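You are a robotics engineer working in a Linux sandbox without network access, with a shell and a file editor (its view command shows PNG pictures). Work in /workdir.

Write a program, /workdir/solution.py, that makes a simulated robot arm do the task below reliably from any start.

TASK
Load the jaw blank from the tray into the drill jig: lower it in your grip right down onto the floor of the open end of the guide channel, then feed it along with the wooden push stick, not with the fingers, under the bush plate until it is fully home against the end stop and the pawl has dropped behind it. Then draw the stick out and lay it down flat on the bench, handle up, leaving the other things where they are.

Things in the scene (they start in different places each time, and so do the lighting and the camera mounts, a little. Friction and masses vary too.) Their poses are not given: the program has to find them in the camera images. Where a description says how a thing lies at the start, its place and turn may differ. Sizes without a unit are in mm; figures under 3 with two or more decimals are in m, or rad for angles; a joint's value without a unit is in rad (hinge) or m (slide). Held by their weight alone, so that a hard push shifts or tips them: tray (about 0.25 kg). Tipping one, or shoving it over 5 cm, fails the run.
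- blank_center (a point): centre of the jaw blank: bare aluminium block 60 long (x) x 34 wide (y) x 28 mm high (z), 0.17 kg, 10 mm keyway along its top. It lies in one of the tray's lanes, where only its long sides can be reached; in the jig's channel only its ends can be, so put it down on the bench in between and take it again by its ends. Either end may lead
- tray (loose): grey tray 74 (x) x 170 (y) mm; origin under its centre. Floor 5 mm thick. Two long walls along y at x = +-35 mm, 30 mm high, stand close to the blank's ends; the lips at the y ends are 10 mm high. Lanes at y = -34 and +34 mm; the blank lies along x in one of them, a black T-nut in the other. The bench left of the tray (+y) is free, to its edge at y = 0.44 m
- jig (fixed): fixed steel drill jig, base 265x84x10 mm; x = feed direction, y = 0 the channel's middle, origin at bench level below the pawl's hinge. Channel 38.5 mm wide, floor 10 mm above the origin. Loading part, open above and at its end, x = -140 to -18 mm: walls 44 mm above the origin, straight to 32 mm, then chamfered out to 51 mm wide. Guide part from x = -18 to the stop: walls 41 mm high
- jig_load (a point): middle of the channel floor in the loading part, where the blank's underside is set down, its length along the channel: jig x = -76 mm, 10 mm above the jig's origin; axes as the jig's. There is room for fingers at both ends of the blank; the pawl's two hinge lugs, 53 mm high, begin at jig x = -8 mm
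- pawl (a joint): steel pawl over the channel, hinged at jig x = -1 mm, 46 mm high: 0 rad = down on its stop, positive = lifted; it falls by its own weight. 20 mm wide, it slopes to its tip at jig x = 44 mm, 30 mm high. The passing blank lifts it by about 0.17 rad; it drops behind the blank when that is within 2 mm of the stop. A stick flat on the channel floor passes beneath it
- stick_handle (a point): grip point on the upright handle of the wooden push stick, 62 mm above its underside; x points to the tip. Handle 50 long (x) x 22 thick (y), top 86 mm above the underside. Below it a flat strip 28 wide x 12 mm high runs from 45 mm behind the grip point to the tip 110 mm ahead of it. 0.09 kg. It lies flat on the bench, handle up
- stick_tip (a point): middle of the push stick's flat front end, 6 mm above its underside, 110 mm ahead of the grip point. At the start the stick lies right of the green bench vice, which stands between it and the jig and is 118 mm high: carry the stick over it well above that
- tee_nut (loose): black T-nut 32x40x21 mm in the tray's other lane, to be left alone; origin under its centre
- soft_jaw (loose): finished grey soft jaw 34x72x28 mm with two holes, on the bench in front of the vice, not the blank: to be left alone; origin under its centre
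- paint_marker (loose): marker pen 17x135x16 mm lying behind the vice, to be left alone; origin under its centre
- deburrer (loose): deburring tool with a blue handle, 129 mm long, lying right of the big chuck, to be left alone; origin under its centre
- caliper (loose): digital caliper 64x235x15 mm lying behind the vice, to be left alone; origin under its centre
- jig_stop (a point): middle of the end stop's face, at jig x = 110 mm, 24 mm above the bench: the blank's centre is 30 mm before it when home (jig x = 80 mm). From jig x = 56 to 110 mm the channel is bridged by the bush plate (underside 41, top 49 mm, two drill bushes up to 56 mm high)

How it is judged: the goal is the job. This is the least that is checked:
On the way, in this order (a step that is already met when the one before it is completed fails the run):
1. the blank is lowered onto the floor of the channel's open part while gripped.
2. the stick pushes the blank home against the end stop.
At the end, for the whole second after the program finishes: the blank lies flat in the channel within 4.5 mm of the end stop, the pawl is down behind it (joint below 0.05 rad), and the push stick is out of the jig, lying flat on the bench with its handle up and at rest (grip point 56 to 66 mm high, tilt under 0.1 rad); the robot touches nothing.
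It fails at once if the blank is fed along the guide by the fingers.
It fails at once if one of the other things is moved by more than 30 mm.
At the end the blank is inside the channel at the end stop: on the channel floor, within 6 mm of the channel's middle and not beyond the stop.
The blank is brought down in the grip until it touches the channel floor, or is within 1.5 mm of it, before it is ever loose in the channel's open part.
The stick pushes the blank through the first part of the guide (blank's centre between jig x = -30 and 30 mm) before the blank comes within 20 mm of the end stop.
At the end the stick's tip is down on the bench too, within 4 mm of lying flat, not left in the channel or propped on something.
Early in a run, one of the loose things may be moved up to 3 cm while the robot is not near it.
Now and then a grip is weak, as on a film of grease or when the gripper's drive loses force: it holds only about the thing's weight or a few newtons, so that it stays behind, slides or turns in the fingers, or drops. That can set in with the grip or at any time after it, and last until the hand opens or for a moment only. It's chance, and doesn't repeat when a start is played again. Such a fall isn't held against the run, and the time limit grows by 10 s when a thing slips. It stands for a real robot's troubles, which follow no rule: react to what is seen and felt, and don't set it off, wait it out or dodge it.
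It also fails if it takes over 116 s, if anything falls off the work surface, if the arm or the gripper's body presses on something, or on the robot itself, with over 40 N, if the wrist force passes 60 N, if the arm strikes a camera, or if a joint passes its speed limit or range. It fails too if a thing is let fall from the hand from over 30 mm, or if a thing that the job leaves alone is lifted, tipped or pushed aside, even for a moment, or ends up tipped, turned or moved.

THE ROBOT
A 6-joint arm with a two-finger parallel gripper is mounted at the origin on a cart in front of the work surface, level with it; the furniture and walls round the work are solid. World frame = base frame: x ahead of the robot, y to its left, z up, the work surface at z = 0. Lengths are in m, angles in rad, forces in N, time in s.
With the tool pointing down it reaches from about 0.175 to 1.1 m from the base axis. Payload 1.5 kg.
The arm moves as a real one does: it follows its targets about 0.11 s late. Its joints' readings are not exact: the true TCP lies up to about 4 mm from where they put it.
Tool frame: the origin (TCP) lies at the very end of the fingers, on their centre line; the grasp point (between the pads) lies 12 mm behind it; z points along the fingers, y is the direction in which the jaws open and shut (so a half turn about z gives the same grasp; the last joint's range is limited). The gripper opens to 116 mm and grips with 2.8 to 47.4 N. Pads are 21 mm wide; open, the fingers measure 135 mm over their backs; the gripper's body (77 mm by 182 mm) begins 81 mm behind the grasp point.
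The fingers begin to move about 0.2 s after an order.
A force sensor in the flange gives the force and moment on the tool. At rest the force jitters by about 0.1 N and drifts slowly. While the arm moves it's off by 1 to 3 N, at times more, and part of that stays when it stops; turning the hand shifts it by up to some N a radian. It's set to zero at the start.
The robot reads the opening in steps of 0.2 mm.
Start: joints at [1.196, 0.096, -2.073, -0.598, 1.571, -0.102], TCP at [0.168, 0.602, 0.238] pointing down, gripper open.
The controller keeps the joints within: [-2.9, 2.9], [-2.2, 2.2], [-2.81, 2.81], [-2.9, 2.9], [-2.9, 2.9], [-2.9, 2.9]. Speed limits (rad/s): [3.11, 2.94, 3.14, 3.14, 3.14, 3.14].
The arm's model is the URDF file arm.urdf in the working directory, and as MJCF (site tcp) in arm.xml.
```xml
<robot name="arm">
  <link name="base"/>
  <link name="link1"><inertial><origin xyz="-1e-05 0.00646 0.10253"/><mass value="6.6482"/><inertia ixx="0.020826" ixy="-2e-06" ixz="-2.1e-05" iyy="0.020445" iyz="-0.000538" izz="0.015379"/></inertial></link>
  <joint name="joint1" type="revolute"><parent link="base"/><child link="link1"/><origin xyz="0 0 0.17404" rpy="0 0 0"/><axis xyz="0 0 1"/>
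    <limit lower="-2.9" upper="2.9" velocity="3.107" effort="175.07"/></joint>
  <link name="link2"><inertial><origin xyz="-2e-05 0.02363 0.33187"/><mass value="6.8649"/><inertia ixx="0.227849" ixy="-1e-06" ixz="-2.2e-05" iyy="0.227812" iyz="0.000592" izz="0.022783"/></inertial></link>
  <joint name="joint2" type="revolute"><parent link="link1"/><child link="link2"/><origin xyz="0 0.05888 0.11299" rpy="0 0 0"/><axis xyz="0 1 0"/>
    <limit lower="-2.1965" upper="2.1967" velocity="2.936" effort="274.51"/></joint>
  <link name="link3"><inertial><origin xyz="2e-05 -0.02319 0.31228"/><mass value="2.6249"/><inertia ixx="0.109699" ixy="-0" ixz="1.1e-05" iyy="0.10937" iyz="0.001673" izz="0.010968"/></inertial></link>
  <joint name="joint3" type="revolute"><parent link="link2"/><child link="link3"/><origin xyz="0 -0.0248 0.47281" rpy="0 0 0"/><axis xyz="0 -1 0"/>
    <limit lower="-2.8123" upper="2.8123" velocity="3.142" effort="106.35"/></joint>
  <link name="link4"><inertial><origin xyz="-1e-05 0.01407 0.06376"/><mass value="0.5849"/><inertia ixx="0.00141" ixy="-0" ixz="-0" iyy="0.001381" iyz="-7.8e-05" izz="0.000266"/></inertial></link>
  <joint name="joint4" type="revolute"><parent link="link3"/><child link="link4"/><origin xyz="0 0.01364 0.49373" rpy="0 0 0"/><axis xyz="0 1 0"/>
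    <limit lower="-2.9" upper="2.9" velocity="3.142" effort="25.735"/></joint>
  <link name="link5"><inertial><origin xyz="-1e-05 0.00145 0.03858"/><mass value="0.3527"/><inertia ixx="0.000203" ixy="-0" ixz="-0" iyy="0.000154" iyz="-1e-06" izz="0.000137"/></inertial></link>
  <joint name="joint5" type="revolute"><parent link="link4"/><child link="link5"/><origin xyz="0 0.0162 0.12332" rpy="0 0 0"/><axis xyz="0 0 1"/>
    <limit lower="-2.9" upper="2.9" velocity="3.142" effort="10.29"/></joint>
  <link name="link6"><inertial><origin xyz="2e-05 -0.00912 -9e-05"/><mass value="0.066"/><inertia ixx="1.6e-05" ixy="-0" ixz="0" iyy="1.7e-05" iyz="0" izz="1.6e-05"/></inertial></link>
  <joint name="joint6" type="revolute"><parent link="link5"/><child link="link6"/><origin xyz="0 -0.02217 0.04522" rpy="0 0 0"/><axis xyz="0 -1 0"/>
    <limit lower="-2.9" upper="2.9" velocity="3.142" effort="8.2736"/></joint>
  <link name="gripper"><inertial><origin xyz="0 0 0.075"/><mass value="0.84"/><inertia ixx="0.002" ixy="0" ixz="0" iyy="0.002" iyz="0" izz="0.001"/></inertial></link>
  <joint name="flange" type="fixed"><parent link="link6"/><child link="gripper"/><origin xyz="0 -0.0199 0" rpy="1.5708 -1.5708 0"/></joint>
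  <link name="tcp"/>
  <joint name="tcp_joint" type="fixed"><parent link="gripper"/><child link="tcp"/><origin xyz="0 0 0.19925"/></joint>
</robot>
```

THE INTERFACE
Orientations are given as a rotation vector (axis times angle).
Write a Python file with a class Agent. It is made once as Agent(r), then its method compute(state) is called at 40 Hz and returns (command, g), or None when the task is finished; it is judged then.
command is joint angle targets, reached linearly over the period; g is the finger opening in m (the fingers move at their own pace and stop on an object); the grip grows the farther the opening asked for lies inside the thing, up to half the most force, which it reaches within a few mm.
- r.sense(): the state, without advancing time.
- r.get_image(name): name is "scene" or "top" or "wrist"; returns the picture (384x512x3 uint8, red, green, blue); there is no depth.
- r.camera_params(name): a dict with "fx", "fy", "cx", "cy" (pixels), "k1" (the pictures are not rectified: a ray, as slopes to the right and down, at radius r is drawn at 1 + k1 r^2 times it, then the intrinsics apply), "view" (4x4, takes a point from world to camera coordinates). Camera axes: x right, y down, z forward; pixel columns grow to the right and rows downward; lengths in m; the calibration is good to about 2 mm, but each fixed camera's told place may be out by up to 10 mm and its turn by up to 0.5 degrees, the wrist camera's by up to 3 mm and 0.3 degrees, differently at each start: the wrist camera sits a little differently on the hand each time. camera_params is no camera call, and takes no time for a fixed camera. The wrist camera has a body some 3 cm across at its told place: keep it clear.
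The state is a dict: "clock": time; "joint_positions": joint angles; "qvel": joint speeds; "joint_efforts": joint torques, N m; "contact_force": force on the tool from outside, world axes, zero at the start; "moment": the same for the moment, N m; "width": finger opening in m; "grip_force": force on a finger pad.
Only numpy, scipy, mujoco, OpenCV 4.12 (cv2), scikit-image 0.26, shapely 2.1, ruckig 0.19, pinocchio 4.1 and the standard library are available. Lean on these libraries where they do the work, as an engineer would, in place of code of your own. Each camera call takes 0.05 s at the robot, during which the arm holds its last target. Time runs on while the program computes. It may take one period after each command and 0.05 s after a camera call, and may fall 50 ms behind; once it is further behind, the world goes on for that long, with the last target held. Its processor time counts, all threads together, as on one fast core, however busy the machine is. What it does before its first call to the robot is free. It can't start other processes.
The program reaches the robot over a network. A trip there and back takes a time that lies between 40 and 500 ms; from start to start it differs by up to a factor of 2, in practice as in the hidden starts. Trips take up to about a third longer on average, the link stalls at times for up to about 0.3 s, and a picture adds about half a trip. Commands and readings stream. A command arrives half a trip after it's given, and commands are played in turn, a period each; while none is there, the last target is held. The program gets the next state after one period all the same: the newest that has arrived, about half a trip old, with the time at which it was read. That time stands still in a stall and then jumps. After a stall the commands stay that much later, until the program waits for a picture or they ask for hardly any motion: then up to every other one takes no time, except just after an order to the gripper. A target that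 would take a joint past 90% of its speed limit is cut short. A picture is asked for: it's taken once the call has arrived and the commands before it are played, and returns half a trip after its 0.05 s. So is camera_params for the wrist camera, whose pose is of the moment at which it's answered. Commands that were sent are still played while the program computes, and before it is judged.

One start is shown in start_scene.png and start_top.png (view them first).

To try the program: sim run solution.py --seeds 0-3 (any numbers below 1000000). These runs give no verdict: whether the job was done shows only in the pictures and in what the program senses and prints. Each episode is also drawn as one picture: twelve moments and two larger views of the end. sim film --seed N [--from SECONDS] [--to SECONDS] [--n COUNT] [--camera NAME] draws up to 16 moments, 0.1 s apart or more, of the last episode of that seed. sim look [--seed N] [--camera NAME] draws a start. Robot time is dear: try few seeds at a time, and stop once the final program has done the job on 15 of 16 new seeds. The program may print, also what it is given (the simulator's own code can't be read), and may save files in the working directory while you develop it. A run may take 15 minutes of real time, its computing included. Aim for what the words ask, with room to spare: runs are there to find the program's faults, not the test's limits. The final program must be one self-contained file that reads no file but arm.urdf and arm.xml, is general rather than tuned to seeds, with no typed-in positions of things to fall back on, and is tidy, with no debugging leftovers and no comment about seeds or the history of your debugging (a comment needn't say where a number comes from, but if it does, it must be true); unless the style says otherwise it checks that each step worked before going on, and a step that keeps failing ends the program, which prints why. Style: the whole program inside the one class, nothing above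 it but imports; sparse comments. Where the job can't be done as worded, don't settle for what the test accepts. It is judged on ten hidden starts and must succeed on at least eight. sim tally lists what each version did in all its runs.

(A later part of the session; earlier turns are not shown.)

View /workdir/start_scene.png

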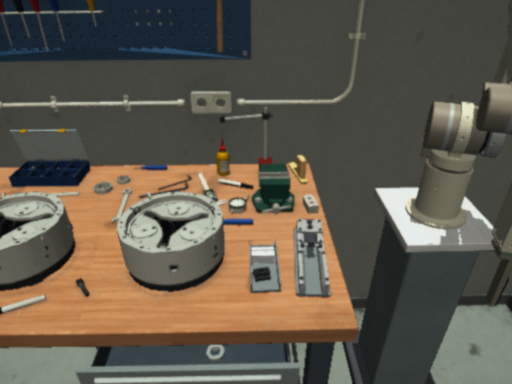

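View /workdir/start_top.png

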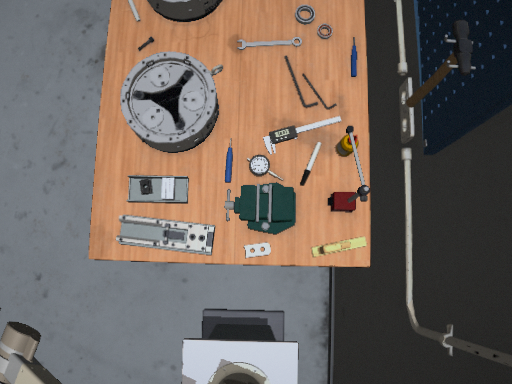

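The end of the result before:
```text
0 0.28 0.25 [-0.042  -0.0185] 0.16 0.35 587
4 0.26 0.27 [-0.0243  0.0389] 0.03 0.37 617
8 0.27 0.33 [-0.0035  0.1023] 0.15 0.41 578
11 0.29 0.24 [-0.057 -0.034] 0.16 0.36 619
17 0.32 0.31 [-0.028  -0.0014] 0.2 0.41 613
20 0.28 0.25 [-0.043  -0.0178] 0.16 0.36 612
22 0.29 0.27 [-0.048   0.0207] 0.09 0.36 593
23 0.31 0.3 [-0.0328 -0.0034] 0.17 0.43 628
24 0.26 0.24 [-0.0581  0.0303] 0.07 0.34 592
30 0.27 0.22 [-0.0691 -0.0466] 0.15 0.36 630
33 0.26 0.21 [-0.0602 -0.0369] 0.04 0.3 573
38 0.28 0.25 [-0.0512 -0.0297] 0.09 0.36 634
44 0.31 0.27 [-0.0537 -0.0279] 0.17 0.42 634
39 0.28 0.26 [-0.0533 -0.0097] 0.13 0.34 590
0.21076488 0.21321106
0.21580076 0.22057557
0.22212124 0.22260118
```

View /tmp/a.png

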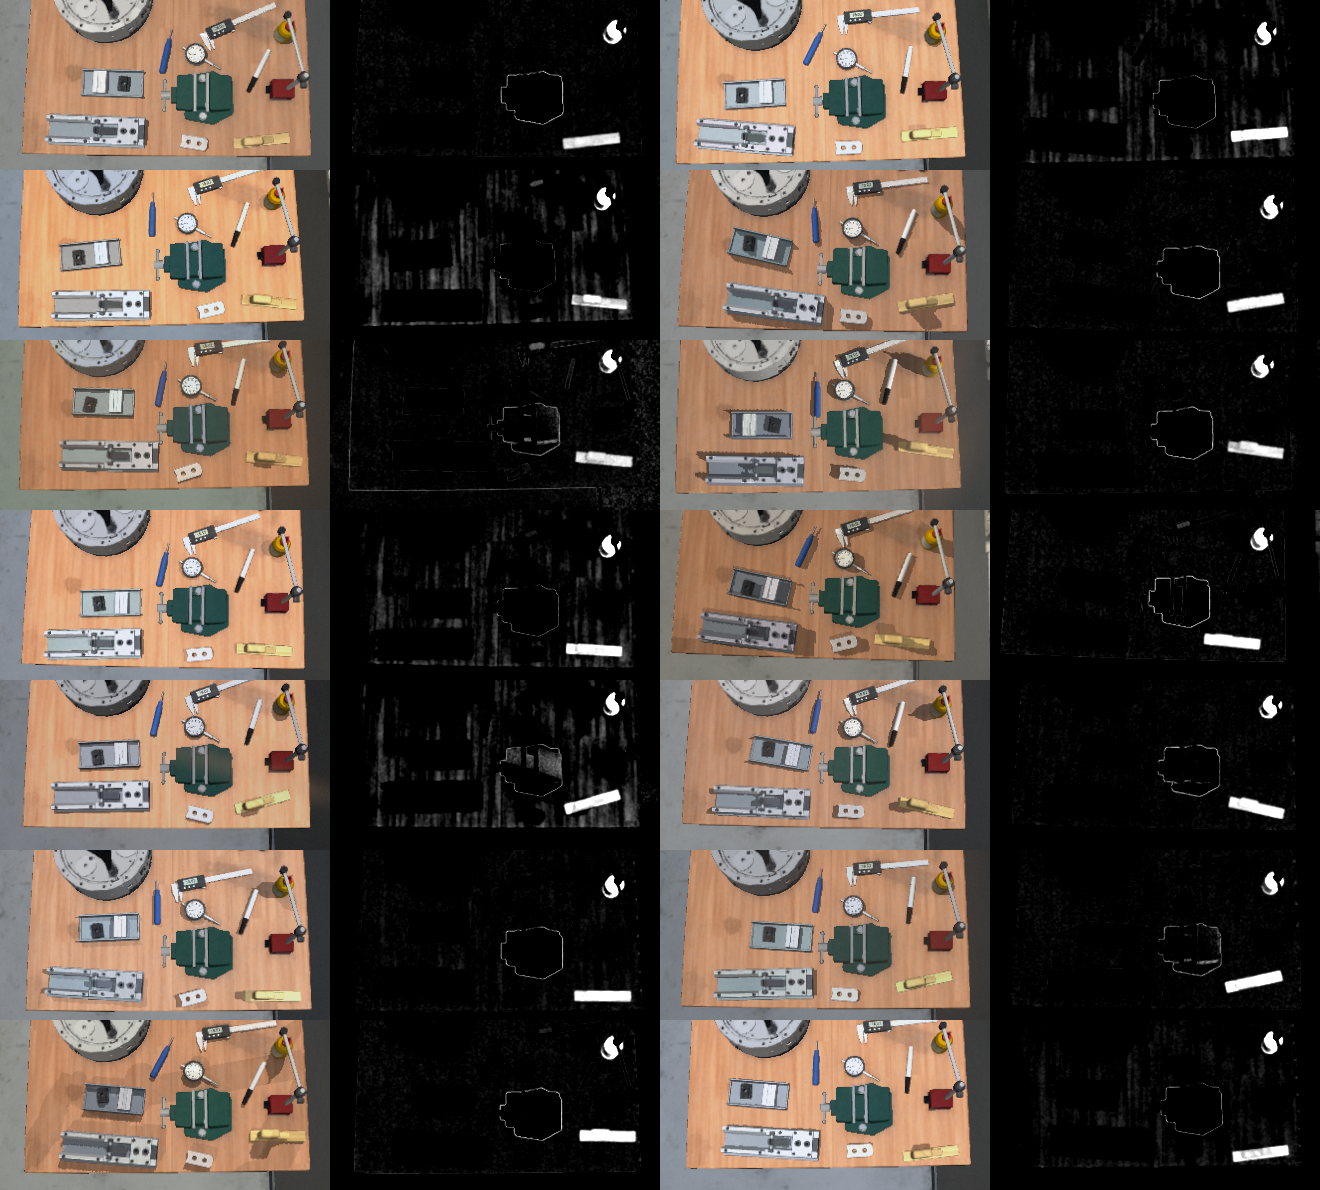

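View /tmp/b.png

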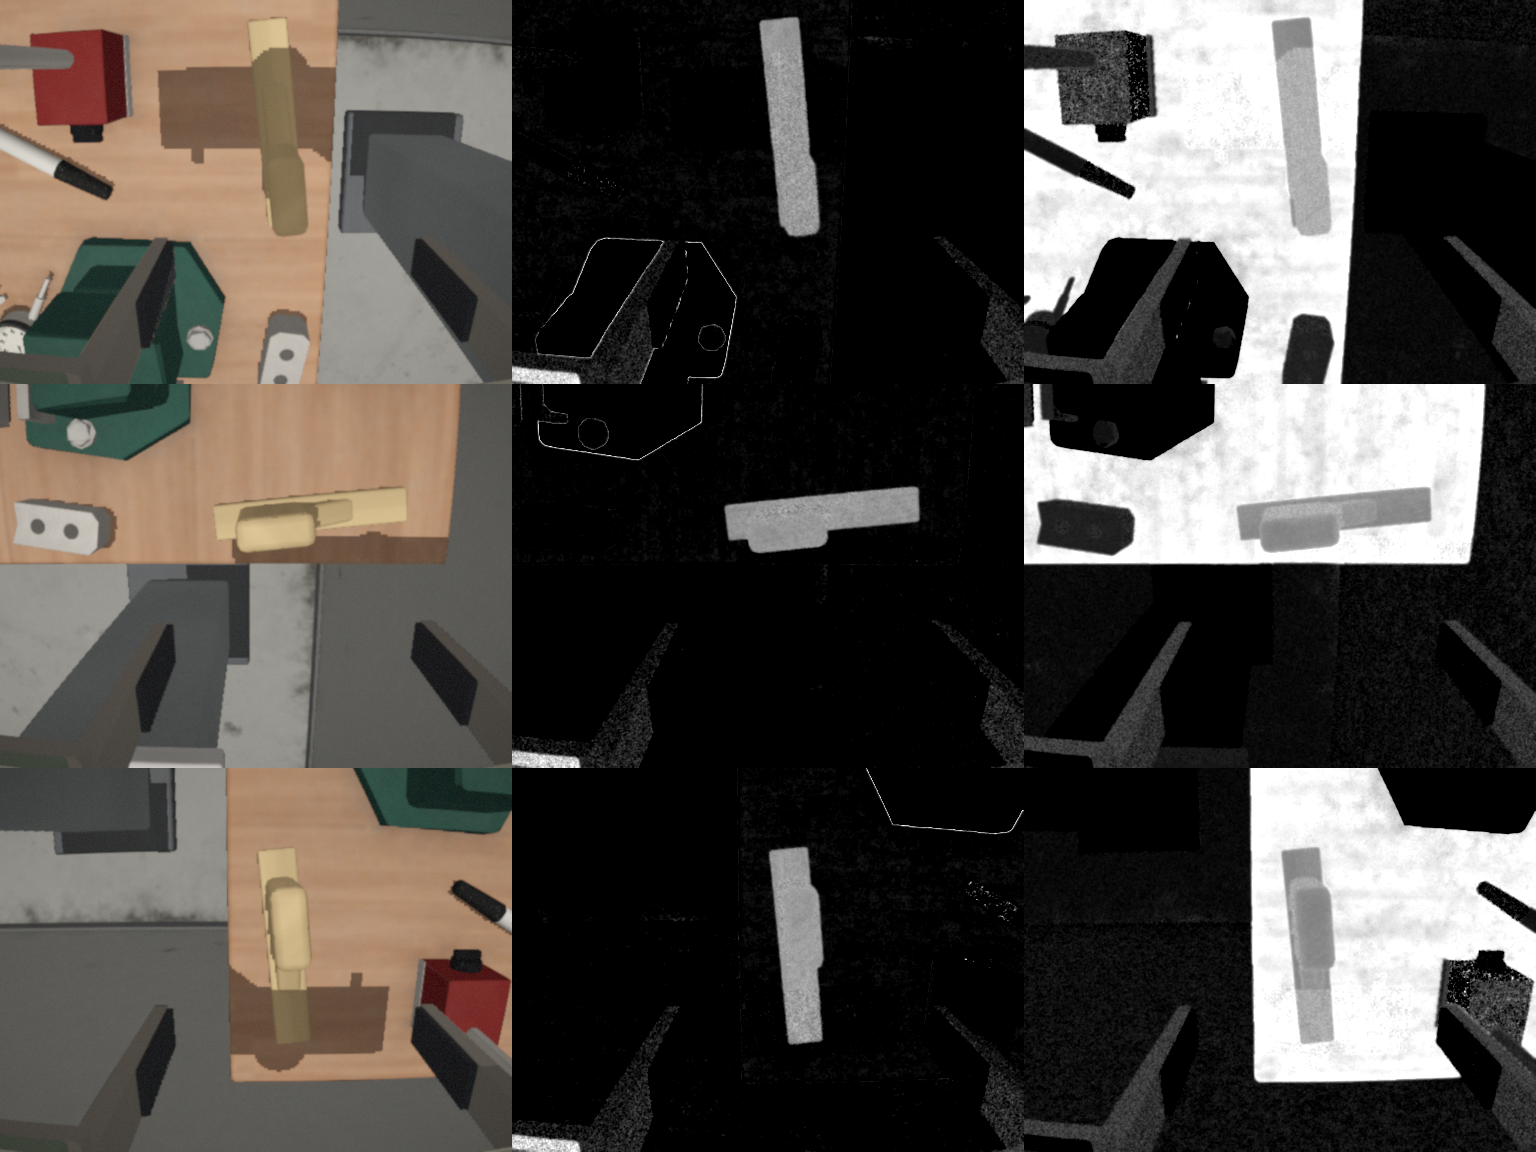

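```bash
cd /workdir; cat > solution.py <<'E'
from collections import deque
from types import SimpleNamespace

import cv2
import mujoco
import numpy as np
import ruckig
import shapely
from scipy.ndimage import map_coordinates
from scipy.optimize import least_squares
from scipy.spatial.transform import Rotation


class Agent:
    """Poses are (x, y, z, yaw) in m and rad; the hand's yaw is the side its camera is on."""

    DT = 0.025
    OPEN = 0.116
    TRIES = 3

    BLANK = (0.060, 0.034, 0.028)
    BLANK_GRIP_Z = 0.009
    TRAY_FLOOR = 0.005
    JIG_FLOOR = 0.010
    LOAD_X = -0.076
    HOME_REAR_X = 0.050
    STICK_TIP = 0.110
    STICK_GRIP = (0.012, 0.048)  # TCP on the handle, above the centre of mass
    OVER_JIG = 0.066
    OVER_VICE = 0.165

    # Screw sockets and bush bores in the jig's frame: x, y, z, radius.
    MARKS = 1e-3 * np.array(
        [(x, side * y, z, 2.1) for side in (1, -1) for x, y, z in
         ((-126, 30.2, 48), (-31, 30.2, 48), (19, 27, 45.5), (61, 28, 53.5), (102, 28, 53.5))]
        + [(70, 0, 56, 4), (95, 0, 56, 4)])

    class Fault(Exception):
        pass

    def __init__(self, r):
        cv2.setNumThreads(1)
        self.r = r
        self.model = mujoco.MjModel.from_xml_path("arm.xml")
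        self.data = mujoco.MjData(self.model)
        self.otg = ruckig.Ruckig(4, self.DT)
        self.plan = ruckig.InputParameter(4)
        self.plan.synchronization = ruckig.Synchronization.Phase
        self.forces = deque(maxlen=8)
        self.read(r.sense())
        self.q = np.array(self.state["joint_positions"])
        self.pose = self.tcp.copy()
        self.opening = self.OPEN
        self.held = None
        self.lens = {name: r.camera_params(name) for name in ("top", "wrist")}
        self.mount = np.linalg.inv(self.lens["wrist"]["view"] @ self.fk(self.q))
        self.steps = self.job()

    def compute(self, state):
        self.read(state)
        try:
            next(self.steps)
        except StopIteration:
            return None
        except self.Fault as fault:
            print(f"Stopped: {fault}")
            return None
        return self.q, self.opening

    def note(self, *a):
        pass

    # ---- The job ----

    def job(self):
        self.survey()
        yield from self.measure_jig()
        yield from self.unload_tray()
        yield from self.load_jig()
        yield from self.take_stick()
        yield from self.feed()
        yield from self.lay_stick_down()

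    def survey(self):
        shot = self.picture("top")
        rim = self.rim
        jig = [(-shot.wood, rim(-.140, .125, -.042, .042, .008, .030)),
               (-shot.light, np.vstack([rim(-.004, .044, -.010, .010, .006, .012),
                                        rim(.062, .103, -.008, .008, .007, .012)]))]
        tray = [(-shot.wood, rim(-.037, .037, -.085, .085, .008, .020)),
                (shot.light, rim(-.030, .030, .017, .051, .007, .015)),
                (-shot.light, rim(-.016, .016, -.054, -.014, .008, .015))]
        stick = [(shot.yellow, rim(-.0775, .0775, -.014, .014, .008, .015))]
        found = []
        for name, probes, z, turn in (("jig", jig, .035, np.pi), ("tray", tray, .02, np.pi),
                                      ("stick", stick, .01, np.pi / 2)):
            pose, _ = self.search(shot, probes, (.55, 0, z, 0), (.25, .45), .006, turn, .09)
            pose, score = self.search(shot, probes, pose, (.012, .012), .002, .12, .02)
            self.note(name, pose, score)
            if score < 0.4:
                raise self.Fault(f"the {name} is not in the top picture")
            found.append(pose * (1, 1, 0, 1))
        self.jig, self.tray, stick = found
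        self.blank = self.at(self.tray, 0, .034, self.TRAY_FLOOR)
        stick[3] = self.nearest(stick[3], self.jig[3])
        self.stick = self.at(stick, -.0325)

    def measure_jig(self):
        """Two views a quarter turn apart give the jig's pose and the wrist camera's true mount."""
        views = []
        for x, y, turn in ((-.100, 0, np.pi), (-.010, .045, np.pi / 2)):
            yield from self.move(self.above(self.at(self.jig, x, y, .125, turn)))
            shot = yield from self.look()
            self.jig = self.spot_jig(shot)
            views.append((shot, *self.find_marks(shot)))
        self.calibrate(views)

    def unload_tray(self):
        lane = self.at(self.blank, 0, 0, .17)
        lane[3] = self.nearest(lane[3], self.pose[3])
        yield from self.move(self.above(self.at(lane, .07, .08)))
        self.bench = yield from self.look()
        self.blank = self.spot_blank(self.bench, .06)
        yield from self.pick_blank(by_ends=False)
        self.rest = self.free_spot(.015, [self.pose[3]], .045, self.at(self.jig, self.LOAD_X, .10))
        self.note("rest", self.rest)
        yield from self.carry(self.at(self.rest, z=self.grip_z), .045 + self.grip_z, .004)
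        yield from self.touch_down(.008)
        self.blank = self.tcp * (1, 1, 0, 1)
        yield from self.release()

    def pick_blank(self, by_ends):
        turn, size = (np.pi / 2, self.BLANK[0]) if by_ends else (0, self.BLANK[1])
        yaw = self.nearest(self.blank[3] + turn, self.jig[3] + np.pi / 2 - turn)
        self.opening = size + .022
        yield from self.carry(self.above(self.at((*self.blank[:2], .085, yaw), .020)), .085)
        self.blank = self.spot_blank((yield from self.look()), .02)
        grip = self.at(self.blank, z=self.BLANK_GRIP_Z)
        grip[3] = self.nearest(grip[3] + turn, yaw)
        yield from self.descend_and_grip(grip, .035, size)
        self.grip_z = self.tcp[2] - self.blank[2]

    def load_jig(self):
        yield from self.pick_blank(by_ends=True)
        load = lambda z: self.at(self.jig, self.LOAD_X, 0, z + self.grip_z, np.pi / 2)
        yield from self.carry(load(self.OVER_JIG), self.OVER_JIG + self.grip_z)
        self.refit_jig((yield from self.look()))
        yield from self.move(load(.047))
        yield from self.settle()
        yield from self.creep(load(self.JIG_FLOOR + .004), .015, 5)
        yield from self.touch_down(.008)
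        self.note("floor", self.tcp[2] - self.grip_z)
        self.blank = self.at(self.jig, self.LOAD_X, 0, self.JIG_FLOOR)
        yield from self.release()
        yield from self.carry(self.above(self.at(self.jig, self.LOAD_X, .010, .09, np.pi / 2)), .09)
        shot = yield from self.look()
        self.refit_jig(shot)
        self.blank = self.spot_blank(shot, .015)
        self.note("in jig", self.relative(self.jig, self.blank))

    def take_stick(self):
        self.opening = .075
        yield from self.carry(self.above(self.at(self.stick, .07, -.06, .16)), self.OVER_VICE)
        self.stick = self.spot_stick((yield from self.look()))
        self.opening = .046
        x, z = self.STICK_GRIP
        yield from self.descend_and_grip(self.at(self.stick, x, 0, z), .055, .022)
        self.grip_z = self.tcp[2]
        yield from self.look()

    def feed(self):
        reach = self.STICK_TIP - self.STICK_GRIP[0]
        tip = lambda x, z: self.at(self.jig, x - reach, 0, z + self.grip_z)
        start = self.relative(self.jig, self.blank)[0] - .030 - .008
        yield from self.carry(tip(start, .055), self.OVER_VICE + self.grip_z)
        yield from self.look()
        yield from self.creep(tip(start, self.JIG_FLOOR + .005), .02, 4)
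        yield from self.touch_down(.009, 1.5)
        z = self.tcp[2] - self.grip_z + .001
        self.note("stick floor", z - .001)
        yield from self.move(tip(start, z))
        yield from self.creep(tip(self.HOME_REAR_X - .006, z), .04, 10)
        yield from self.creep(tip(self.HOME_REAR_X + .006, z), .005, 5)
        self.note("home", self.relative(self.jig, self.tcp)[0] + reach)
        yield from self.look()
        yield from self.move(tip(.030, z))
        yield from self.look()
        yield from self.creep(tip(-.035, z), .05, 10)

    def lay_stick_down(self):
        yaws = self.jig[3] + np.pi / 2 + np.array([0, -.2, .2])
        spot = self.free_spot(.070, yaws, .045, self.rest)
        self.note("spot", spot)
        grip = self.at(spot, self.STICK_GRIP[0] - .0325, 0, self.grip_z)
        yield from self.carry(grip, self.OVER_JIG + self.grip_z, .005)
        yield from self.touch_down(.010)
        self.stick = self.at(spot, -.0325)
        yield from self.release()
        self.opening = .075
        yield from self.carry(self.above(self.at(self.stick, .07, .06, .16)), .16)
        self.stick = self.spot_stick((yield from self.look()))

    # ---- Handling ----

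    def descend_and_grip(self, grip, clearance, size):
        yield from self.move(self.at(grip, z=clearance))
        yield from self.settle(.001)
        if (yield from self.creep(grip, .04, 8)):
            raise self.Fault("the fingers met something on the way down")
        yield from self.settle(.0006)
        self.opening = size - .010
        yield from self.wait_for_fingers()
        self.note("grip", self.state["width"], self.state["grip_force"])
        if abs(self.state["width"] - size) > .003:
            raise self.Fault("the grip missed")
        self.held = size

    def touch_down(self, depth, force=2.5):
        yield from self.settle()
        if not (yield from self.creep(self.at(self.pose, z=-depth), .004, force)):
            raise self.Fault("felt nothing underneath")
        yield from self.wait(.3)

    def release(self):
        self.opening, self.held = self.held + .016, None
        yield from self.wait_for_fingers()

    def wait_for_fingers(self):
        yield from self.wait(.5)
        start, widths = self.state["clock"], deque(maxlen=6)
        while self.state["clock"] < start + 2:
            widths.append(self.state["width"])
            there = abs(widths[-1] - self.opening) < .001 or self.state["grip_force"] > 1
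            if there and len(widths) == widths.maxlen and np.ptp(widths) < .0003:
                return
            yield

    # ---- Motion ----

    def read(self, state):
        self.state = state
        self.forces.append(np.array(state["contact_force"]))
        hand = self.fk(state["joint_positions"])
        self.tcp = np.r_[hand[:3, 3], np.arctan2(hand[1, 0], hand[0, 0])]

    def fk(self, q):
        self.data.qpos[:] = q
        mujoco.mj_kinematics(self.model, self.data)
        site, frame = self.data.site("tcp"), np.eye(4)
        frame[:3, :3], frame[:3, 3] = site.xmat.reshape(3, 3), site.xpos
        return frame

    def command(self, pose):
        goal = Rotation.from_euler("xz", (np.pi, pose[3])).as_matrix()
        q, jac = self.q.copy(), np.zeros((6, 6))
        for _ in range(3):
            hand = self.fk(q)
            mujoco.mj_comPos(self.model, self.data)
            mujoco.mj_jacSite(self.model, self.data, jac[:3], jac[3:], self.model.site("tcp").id)
            turn = Rotation.from_matrix(goal @ hand[:3, :3].T).as_rotvec()
            q += np.linalg.solve(jac, np.r_[pose[:3] - hand[:3, 3], turn])
        if np.any(np.abs(q) > self.model.jnt_range[:, 1] - .03):
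            raise self.Fault("the pose is out of reach")
        self.q, self.pose = q, np.array(pose)

    def move(self, goal, blend=0.0):
        """Straight move; with blend, the next move takes over that far before the goal."""
        plan, out = self.plan, ruckig.OutputParameter(4)
        acc = .5 if self.held else .7
        plan.max_velocity = [.35] * 3 + [1.5]
        plan.max_acceleration = [acc] * 3 + [3.]
        plan.max_jerk = [4.] * 3 + [20.]
        plan.current_position, plan.target_position = self.pose, goal
        while np.linalg.norm((goal - self.pose) * (1, 1, 1, .1)) > blend:
            result = self.otg.update(plan, out)
            out.pass_to_input(plan)
            self.command(np.array(out.new_position))
            yield
            if result != ruckig.Result.Working:
                break

    def carry(self, goal, height, short=0.0):
        """Up to the height, across, and down to just short of the goal."""
        if self.pose[2] < height:
            yield from self.move(np.r_[self.pose[:2], height, self.pose[3]], .005)
        if goal[2] + short < height:
            yield from self.move(np.r_[goal[:2], height, goal[3]], .003)
        yield from self.move(self.at(goal, z=short))

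    def creep(self, goal, speed, limit):
        """Guarded straight move. Returns True if a force against it ended it."""
        start, zero = self.pose, np.mean(self.forces, axis=0)
        length = np.linalg.norm((goal - start)[:3])
        along, sent, rate = (goal - start) / length, 0.0, 0.0
        deadline = self.state["clock"] + 3 * length / speed + 2
        while self.state["clock"] < deadline:
            done = (self.tcp - start)[:3] @ along[:3]
            self.push = np.mean(list(self.forces)[-3:], axis=0) - zero
            if -self.push @ along[:3] > limit:
                self.command(start + along * done)
                self.note("contact", self.push, sent - done)
                return True
            if done > length - .0007:
                self.command(goal)
                return False
            # The lead over the reading is bounded, so a stalled link can't drive the hand on blind.
            rate = min(speed, rate + .2 * self.DT, np.sqrt(.3 * (length - sent)) + .002)
            sent = max(sent, min(sent + rate * self.DT, length, done + .001 + .4 * speed))
            self.command(start + along * sent)
            yield
        raise self.Fault("the arm does not follow")

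    def wait(self, seconds):
        for _ in range(round(seconds / self.DT)):
            yield

    def settle(self, tolerance=.0004):
        calm, deadline = 0, self.state["clock"] + 2.5
        while calm < 4 and self.state["clock"] < deadline:
            error = self.tcp - self.pose
            near = np.linalg.norm(error[:3]) < tolerance and abs(np.sin(error[3])) < .003
            calm = calm + 1 if near else 0
            yield

    # ---- Geometry ----

    @staticmethod
    def at(pose, x=0.0, y=0.0, z=0.0, turn=0.0):
        c, s = np.cos(pose[3]), np.sin(pose[3])
        return np.add(pose, (c * x - s * y, s * x + c * y, z, turn))

    @classmethod
    def relative(cls, frame, pose):
        x, y, z, turn = pose - frame
        return cls.at((0, 0, 0, -frame[3]), x, y, z, frame[3] + turn)

    @staticmethod
    def nearest(yaw, other, period=np.pi):
        return yaw + period * np.round((other - yaw) / period)

    @staticmethod
    def place(pose, points):
        """Points of a body in the world; the pose may go on with pitch and roll."""
        angles = np.r_[pose[3:], 0, 0][:3]
        return Rotation.from_euler("ZYX", angles).apply(points) + pose[:3]

    @staticmethod
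    def box(x0, x1, y, z0, z1):
        return np.array([(x, side * y, z) for x in (x0, x1) for side in (-1, 1) for z in (z0, z1)])

    def above(self, pose):
        """The hand pose that has the camera, not the TCP, over this place."""
        return self.at(pose, -self.mount[0, 3], self.mount[1, 3])

    # ---- Vision ----

    def look(self):
        yield from self.settle()
        return self.picture("wrist")

    def picture(self, name):
        image = self.r.get_image(name)
        hand = self.fk(self.r.sense()["joint_positions"])
        return self.develop(name, image, hand)

    def develop(self, name, image, hand):
        """Undistorts a picture and splits it into channels that shadows affect little."""
        lens = self.lens[name]
        raw = np.array([[lens["fx"], 0, lens["cx"]], [0, lens["fy"], lens["cy"]], [0, 0, 1]])
        matrix = raw @ np.diag([.95, .95, 1])
        maps = cv2.initUndistortRectifyMap(raw, np.array([lens["k1"], 0, 0, 0]), None, matrix,
                                           image.shape[1::-1], cv2.CV_32FC1)
        image = cv2.remap(image.astype(np.float32), *maps, cv2.INTER_LINEAR, borderMode=cv2.BORDER_REPLICATE)
        red, green, blue = cv2.split(np.log(cv2.GaussianBlur(image, (0, 0), .6) + 8))
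        warm, gold = red - green, green - blue
        bench = (warm > .12) & (gold > .1)
        warm0, gold0 = (np.median(c[bench]) if bench.sum() > 500 else .22 for c in (warm, gold))
        wood = np.clip(2 * np.minimum(warm / warm0, gold / gold0) - .6, 0, 1)
        yellow = np.minimum.reduce([(gold - warm - gold0 + warm0) / .14, 2 * gold / gold0 - .7, warm / .1 + 2])
        view = lens["view"] if name == "top" else np.linalg.inv(hand @ self.mount)
        return SimpleNamespace(matrix=matrix, view=view, hand=hand, wood=wood, yellow=np.clip(yellow, 0, 1),
                               light=blue / .2, metal=blue / .15 - 2 * wood)

    @staticmethod
    def project(shot, points):
        rays = (points @ shot.view[:3, :3].T + shot.view[:3, 3]) @ shot.matrix.T
        return rays[..., :2] / rays[..., 2:]

    @staticmethod
    def flatten(shot, channel, centre, half, step, border=cv2.BORDER_REPLICATE):
        """The channel on a level plane round centre: rows run along y, columns along x."""
        grid = np.array([[step, 0, centre[0] - half[0] * step], [0, step, centre[1] - half[1] * step],
                         [0, 0, centre[2]], [0, 0, 1]])
        return cv2.warpPerspective(channel, shot.matrix @ shot.view[:3] @ grid,
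                                   (2 * int(half[0]) + 1, 2 * int(half[1]) + 1),
                                   flags=cv2.INTER_LINEAR | cv2.WARP_INVERSE_MAP, borderMode=border)

    @staticmethod
    def rim(x0, x1, y0, y1, gap, pitch):
        """Pairs of points just inside and just outside a rectangle's border."""
        def spread(a, b):
            count = max(1, round((b - a) / pitch))
            return a + (np.arange(count) + .5) * (b - a) / count
        return np.array([((x, y + d), (x, y - d)) for x in spread(x0, x1) for y, d in ((y0, gap), (y1, -gap))]
                        + [((x + d, y), (x - d, y)) for y in spread(y0, y1) for x, d in ((x0, gap), (x1, -gap))])

    def search(self, shot, probes, guess, reach, step, turn, turn_step):
        """The level pose at which most probe pairs are higher inside than outside, and their share."""
        nx, ny = np.round(np.divide(reach, step)).astype(int)
        pad = int(max(np.linalg.norm(pairs, axis=2).max() for _, pairs in probes) / step) + 2
        planes = [self.flatten(shot, channel, guess, (nx + pad, ny + pad), step) for channel, _ in probes]
        best = None, -np.inf
        for yaw in guess[3] + np.arange(-turn, turn + 1e-9, turn_step):
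            spin = np.array([[np.cos(yaw), np.sin(yaw)], [-np.sin(yaw), np.cos(yaw)]]) / step
            score = np.zeros((2 * ny + 1, 2 * nx + 1), np.float32)
            rows, cols = score.shape
            for plane, (_, pairs) in zip(planes, probes):
                for (u, v), (p, q) in (np.round(pairs @ spin).astype(int) + pad).tolist():
                    score += np.tanh(1.5 * (plane[v:v + rows, u:u + cols] - plane[q:q + rows, p:p + cols]))
            _, top, _, (u, v) = cv2.minMaxLoc(score)
            if top > best[1]:
                best = np.array([guess[0] + (u - nx) * step, guess[1] + (v - ny) * step, guess[2], yaw]), top
        return best[0], best[1] / sum(len(pairs) for _, pairs in probes)

    def fit_outline(self, shot, channel, bodies, pose, free, spans=(8, 4, 3)):
        """Fits the free coordinates of a pose to the edges round a union of convex bodies.

        Returns the pose and the share of its outline that lies on an edge."""
        pose, free = np.array(pose, float), list(free)

        def outline(values):
            trial = pose.copy()
            trial[free] = values
            return shapely.union_all([shapely.convex_hull(shapely.multipoints(
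                self.project(shot, self.place(trial, body)))) for body in bodies])

        def residual(values):
            shape = outline(values)
            side = np.where(shapely.contains_xy(shape, *edges.T), -1, 1)
            return side * shapely.distance(shape.exterior, shapely.points(edges))

        for span in spans:
            ring = shapely.orient_polygons(outline(pose[free])).exterior
            stations = np.linspace(1, ring.length - 1, 90)
            before, points, after = (shapely.get_coordinates(shapely.line_interpolate_point(ring, stations + d))
                                     for d in (-1, 0, 1))
            normals = (after - before)[:, ::-1] * (.5, -.5)
            offsets = np.arange(-span, span + .1, .25)
            rays = points[:, None] + offsets[:, None] * normals[:, None]
            sample = lambda d: map_coordinates(channel, (rays + d * normals[:, None]).T[::-1], order=1, cval=np.nan).T
            drop = np.nan_to_num(sample(-1.2) - sample(1.2))
            peak = np.argmax(np.minimum(drop, 1) - .04 * np.abs(offsets), axis=1)
            weight = np.clip(drop, 0, None) ** 2 * (np.abs(offsets - offsets[peak, None]) < 2.1)
            strong = drop[np.arange(len(peak)), peak] > .3
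            if strong.sum() < 20:
                return pose, 0.0
            shift = (weight @ offsets)[strong] / weight.sum(axis=1)[strong]
            edges = points[strong] + shift[:, None] * normals[strong]
            fit = least_squares(residual, pose[free], loss="cauchy", f_scale=span / 5, max_nfev=8,
                                x_scale=np.array([1, 1, 3, 20, 20, 20])[free] * 1e-3, xtol=1e-5, ftol=1e-3)
            pose[free] = fit.x
        return pose, np.sum(np.abs(fit.fun) < 1.5) / len(stations)

    def spot_jig(self, shot):
        pairs = np.array([((x, y), (x + d * (2 * r + .003), y)) for x, y, _, r in self.MARKS for d in (-1, 1)]
                         + [((x, y), (x, y - np.copysign(2 * r + .002, y))) for x, y, _, r in self.MARKS])
        pose, score = self.search(shot, [(-shot.light / 4, pairs)], self.at(self.jig, z=.05),
                                  (.04, .04), .001, .08, .01)
        self.note("spot jig", pose, score)
        return self.at(pose, z=-.05)

    def find_marks(self, shot):
        """The jig's marks that show clearly, and their pixels."""
        marks, pixels, step = [], [], .00025
        for mark, centre in zip(self.MARKS, self.place(self.jig, self.MARKS[:, :3])):
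            pixel = self.project(shot, centre)
            if np.any(pixel < 10) or np.any(pixel > np.array(shot.light.shape[::-1]) - 10):
                continue
            size, slack = int(1.75 * mark[3] / step), 18
            radius = np.hypot(*np.mgrid[-size:size + 1, -size:size + 1]).astype(np.float32) * step
            patch = self.flatten(shot, shot.light, centre, (size + slack, size + slack), step)
            match = cv2.matchTemplate(patch, np.clip((radius - mark[3]) / .001, -.5, .5).astype(np.float32),
                                      cv2.TM_CCOEFF_NORMED, mask=(radius < size * step).astype(np.float32))
            _, score, _, where = cv2.minMaxLoc(np.nan_to_num(match, posinf=0))
            if score > .8:
                marks.append(mark[:3])
                pixels.append(self.project(shot, centre + np.r_[(np.array(where) - slack) * step, 0]))
        return np.array(marks), np.array(pixels)

    def calibrate(self, views):
        if min(len(marks) for _, marks, _ in views) < 5:
            raise self.Fault("too few of the jig's screws are visible")

        def unpack(v):
            nudge = np.eye(4)
            nudge[:3, 3], nudge[:3, :3] = v[3:6], Rotation.from_rotvec(v[6:]).as_matrix()
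            return self.jig + (v[0], v[1], 0, v[2]), self.mount @ nudge

        def residual(v):
            jig, mount = unpack(v)
            errors = [v[3:] / (.01, .01, .02, .015, .015, .015)]
            for shot, marks, pixels in views:
                shot.view = np.linalg.inv(shot.hand @ mount)
                errors.append((self.project(shot, self.place(jig, marks)) - pixels).ravel())
            return np.concatenate(errors)

        fit = least_squares(residual, np.zeros(9), loss="soft_l1", f_scale=.4, x_scale=1e-3)
        self.note("calibrate", fit.x * 1e3, np.median(np.abs(fit.fun)), [len(v[1]) for v in views])
        if np.median(np.abs(fit.fun)) > 1:
            raise self.Fault("the two views of the jig disagree")
        self.jig, self.mount = unpack(fit.x)

    def refit_jig(self, shot):
        marks, pixels = self.find_marks(shot)
        if len(marks) >= 3:
            moved = lambda v: self.at(self.jig, v[0], v[1])
            fit = least_squares(lambda v: (self.project(shot, self.place(moved(v), marks)) - pixels).ravel(),
                                np.zeros(2), loss="soft_l1", f_scale=.4, x_scale=1e-3)
            self.note("refit", fit.x * 1e3, np.abs(fit.fun).max(), len(marks))
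            self.jig = moved(fit.x)

    def spot_blank(self, shot, reach):
        x, y, z = np.multiply(self.BLANK, (.5, .5, 1))
        pose, score = self.search(shot, [(shot.metal, self.rim(-x, x, -y, y, .002, .005))],
                                  self.at(self.blank, z=z), (reach, reach), .001, .4, .04)
        pose, share = self.fit_outline(shot, shot.metal, [self.box(-x, x, y, z - .001, z)],
                                       self.at(pose, z=-z), (0, 1, 3), (4, 3))
        self.note("blank", pose, score, share)
        if share < .5:
            raise self.Fault("the blank is not where it should be")
        return pose

    def spot_stick(self, shot):
        pose, score = self.search(shot, [(shot.yellow, self.rim(-.0775, .0775, -.014, .014, .005, .010))],
                                  self.at(self.stick, .0325, 0, .01), (.07, .07), .002, .4, .04)
        bodies = [self.box(-.045, self.STICK_TIP, .014, 0, .012), self.box(-.024, .024, .010, .012, .084)]
        fits = [self.fit_outline(shot, shot.yellow, bodies, self.at(self.at(pose, z=-.01, turn=turn), -.0325),
                                 (0, 1, 3), (14, 6, 3)) for turn in (0, np.pi)]
        self.note("stick", score, fits)
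        pose, share = max(fits, key=lambda fit: fit[1])
        if share < .6:
            raise self.Fault("the stick is not where it should be")
        return pose

    def free_spot(self, half_length, yaws, room, near):
        """A pose on bare bench, close to near, with room all round a line of that half length."""
        step, half = .003, 90
        wood = self.flatten(self.bench, self.bench.wood, (*near[:2], 0), (half, half), step, cv2.BORDER_CONSTANT)
        bare = (cv2.medianBlur(wood, 3) > .5).astype(np.uint8)
        clearance = cv2.distanceTransform(bare, cv2.DIST_L2, cv2.DIST_MASK_PRECISE) * step
        rows, cols = np.indices(bare.shape)
        options = []
        for yaw in yaws:
            least = np.min([map_coordinates(clearance, (rows + d * np.sin(yaw), cols + d * np.cos(yaw)), order=0)
                            for d in np.linspace(-half_length, half_length, 9) / step], axis=0)
            merit = np.minimum(least, room) - .1 * step * np.hypot(rows - half, cols - half)
            _, top, _, (u, v) = cv2.minMaxLoc(merit)
            options.append((top, least[v, u], (near[0] + (u - half) * step, near[1] + (v - half) * step, 0, yaw)))
        _, least, pose = max(options)
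        self.note("room", least)
        if least < .026:
            raise self.Fault("there is no free place on the bench")
        return np.array(pose)
E
cat > dev/off.py <<'E'
import sys,time;sys.path[:0]=['/workdir','/workdir/dev']
from common import *
import solution
class R:
    def __init__(s,lens,st): s.lens=lens; s.st=st; s.im=None
    def sense(s): return s.st
    def camera_params(s,n): return s.lens[n]
    def get_image(s,n): return s.im
def fmt(a):
    if isinstance(a,(float,np.floating)): return '%.4f'%a
    if isinstance(a,(list,tuple)): return '('+' '.join(fmt(x) for x in a)+')'
    return str(a)
class A(solution.Agent):
    def note(s,*a): print('  ',*[fmt(x) for x in a])
E
cat > dev/t_top.py <<'E'
from off import *
ims,log=pickle.load(open('data/p1.pkl','rb'))
r=R({'top':ims[0]['par'],'wrist':ims[2]['par']},ims[2]['st2'])
a=A(r);N=[];a.note=lambda *x:N.append(x)
out=[]
for s in range(48):
    r.im=cv2.imread(f'data/top/{s}.png')[...,::-1];N.clear();t=time.process_time();a.survey();t=time.process_time()-t
    print(s,'%.2f'%t,*[f'{n[1][[0,1,3]].round(3)} {n[2]:.2f}' for n in N])
E
python dev/t_top.py
```

```text
0 0.11 [ 0.434  0.224 -1.592] 0.90 [ 0.564  0.19  -0.042] 0.95 [ 0.406 -0.22  -1.461] 0.90
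1 0.10 [ 0.464  0.23  -1.452] 0.82 [0.59  0.212 3.028] 0.95 [ 0.48  -0.24  -1.281] 0.90
2 0.10 [ 0.458  0.222 -1.632] 0.91 [0.586 0.27  0.008] 0.94 [ 0.44  -0.246 -1.631] 0.90
3 0.10 [ 0.468  0.212 -1.542] 0.91 [ 0.6    0.184 -0.102] 0.95 [ 0.462 -0.262  1.459] 0.90
4 0.10 [ 0.412  0.254 -1.612] 0.91 [ 0.534  0.24  -3.052] 0.93 [ 0.426 -0.24  -1.501] 0.84
5 0.10 [ 0.432  0.196 -1.612] 0.92 [ 0.57   0.178 -0.212] 0.95 [ 0.446 -0.17  -1.281] 0.76
6 0.10 [ 0.454  0.204 -1.632] 0.91 [0.592 0.304 0.158] 0.92 [ 0.442 -0.216  1.179] 0.89
7 0.10 [ 0.456  0.292 -1.592] 0.91 [ 0.572  0.302 -3.042] 0.94 [ 0.438 -0.186  1.449] 0.90
8 0.10 [ 0.422  0.208 -1.562] 0.90 [ 0.556  0.25  -3.022] 0.94 [ 0.43  -0.246  1.419] 0.79
9 0.10 [ 0.468  0.186 -1.562] 0.88 [0.598 0.222 3.088] 0.92 [ 0.442 -0.232  1.419] 0.89
10 0.10 [ 0.448  0.216 -1.612] 0.91 [ 0.614  0.214 -3.102] 0.95 [ 0.434 -0.19   1.369] 0.87
11 0.10 [ 0.426  0.172 -1.722] 0.92 [0.582 0.224 2.908] 0.92 [ 0.43  -0.232 -1.431] 0.90
12 0.10 [ 0.456  0.278 -1.682] 0.91 [0.586 0.238 2.988] 0.84 [ 0.452 -0.212 -1.461] 0.86
13 0.10 [ 0.446  0.262 -1.612] 0.87 [ 0.568  0.266 -3.162] 0.90 [ 0.458 -0.242 -1.611] 0.89
14 0.10 [ 0.458  0.234 -1.472] 0.91 [ 0.58   0.278 -3.002] 0.95 [ 0.426 -0.222 -1.611] 0.89
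15 0.10 [ 0.442  0.214 -1.682] 0.89 [ 0.56   0.192 -3.132] 0.94 [ 0.428 -0.21  -1.411] 0.63
16 0.10 [ 0.466  0.186 -1.592] 0.89 [ 0.59   0.212 -3.042] 0.91 [ 0.466 -0.234 -1.341] 0.88
17 0.10 [ 0.472  0.188 -1.592] 0.93 [0.62  0.214 3.188] 0.90 [ 0.466 -0.256  1.489] 0.90
18 0.10 [ 0.442  0.226 -1.662] 0.89 [ 0.574  0.246 -3.012] 0.95 [ 0.428 -0.23   1.369] 0.90
19 0.10 [ 0.44   0.26  -1.652] 0.89 [ 0.59   0.286 -3.002] 0.95 [ 0.426 -0.2    1.309] 0.89
20 0.10 [ 0.43   0.218 -1.532] 0.70 [0.558 0.216 0.008] 0.95 [ 0.492 -0.232  1.399] 0.89
21 0.10 [ 0.434  0.212 -1.692] 0.83 [ 0.594  0.274 -3.082] 0.92 [ 0.392 -0.176 -1.611] 0.89
22 0.10 [ 0.424  0.23  -1.522] 0.87 [ 0.538  0.194 -3.102] 0.93 [ 0.41  -0.222  1.529] 0.84
23 0.10 [ 0.458  0.246 -1.702] 0.92 [0.576 0.224 2.958] 0.93 [ 0.432 -0.168  1.479] 0.90
24 0.10 [ 0.468  0.212 -1.542] 0.83 [ 0.586  0.198 -3.042] 0.92 [ 0.46  -0.224 -1.311] 0.84
25 0.10 [ 0.474  0.242 -1.592] 0.80 [ 0.582  0.238 -0.042] 0.93 [ 0.46  -0.2   -1.571] 0.90
26 0.10 [ 0.454  0.232 -1.482] 0.84 [ 0.578  0.244 -3.122] 0.92 [ 0.478 -0.24   1.419] 0.89
27 0.10 [ 0.458  0.26  -1.632] 0.89 [0.576 0.298 3.068] 0.93 [ 0.482 -0.236  1.399] 0.90
28 0.10 [ 0.488  0.29  -1.632] 0.82 [ 0.59   0.282 -3.032] 0.90 [ 0.452 -0.208  1.309] 0.88
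29 0.10 [ 0.428  0.252 -1.632] 0.90 [0.548 0.204 3.048] 0.93 [ 0.436 -0.23  -1.461] 0.90
30 0.10 [ 0.452  0.204 -1.612] 0.78 [0.594 0.168 2.948] 0.94 [ 0.442 -0.234  1.309] 0.90
31 0.10 [ 0.47   0.244 -1.552] 0.79 [0.586 0.22  3.088] 0.93 [ 0.422 -0.214 -1.421] 0.85
32 0.10 [ 0.432  0.264 -1.572] 0.91 [ 0.574  0.204 -0.012] 0.90 [ 0.458 -0.23  -1.281] 0.85
33 0.10 [ 0.424  0.232 -1.612] 0.81 [ 0.576  0.2   -3.102] 0.94 [ 0.392 -0.248 -1.591] 0.89
34 0.10 [ 0.47   0.228 -1.572] 0.89 [ 0.596  0.236 -2.972] 0.93 [ 0.474 -0.242 -1.571] 0.85
35 0.10 [ 0.468  0.244 -1.652] 0.87 [0.586 0.26  3.188] 0.94 [ 0.43  -0.212 -1.411] 0.90
36 0.10 [ 0.442  0.198 -1.612] 0.84 [0.606 0.19  3.088] 0.95 [ 0.39  -0.2   -1.531] 0.90
37 0.10 [ 0.464  0.234 -1.632] 0.91 [ 0.596  0.188 -0.102] 0.94 [ 0.458 -0.256 -1.461] 0.90
38 0.10 [ 0.424  0.202 -1.522] 0.90 [0.556 0.166 3.088] 0.95 [ 0.43  -0.228 -1.391] 0.90
39 0.10 [ 0.456  0.188 -1.632] 0.91 [0.59  0.23  3.028] 0.94 [ 0.424 -0.246 -1.431] 0.88
40 0.10 [ 0.454  0.232 -1.662] 0.89 [ 0.566  0.204 -0.172] 0.95 [ 0.402 -0.254  1.489] 0.90
41 0.10 [ 0.426  0.262 -1.482] 0.89 [ 0.538  0.244 -3.062] 0.94 [ 0.404 -0.236 -1.571] 0.90
42 0.10 [ 0.44   0.256 -1.572] 0.78 [ 0.608  0.232 -0.152] 0.92 [ 0.388 -0.23  -1.511] 0.89
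43 0.10 [ 0.478  0.212 -1.542] 0.92 [ 0.588  0.24  -3.042] 0.94 [ 0.418 -0.252 -1.421] 0.83
44 0.10 [ 0.438  0.192 -1.652] 0.87 [0.578 0.184 3.058] 0.90 [ 0.474 -0.268 -1.611] 0.90
45 0.10 [ 0.452  0.242 -1.472] 0.81 [ 0.57   0.24  -3.052] 0.94 [ 0.416 -0.244  1.469] 0.90
46 0.10 [ 0.474  0.218 -1.432] 0.87 [ 0.596  0.27  -3.102] 0.94 [ 0.436 -0.208  1.489] 0.90
47 0.10 [ 0.454  0.238 -1.612] 0.88 [ 0.594  0.192 -3.082] 0.95 [ 0.426 -0.25   1.459] 0.90
```

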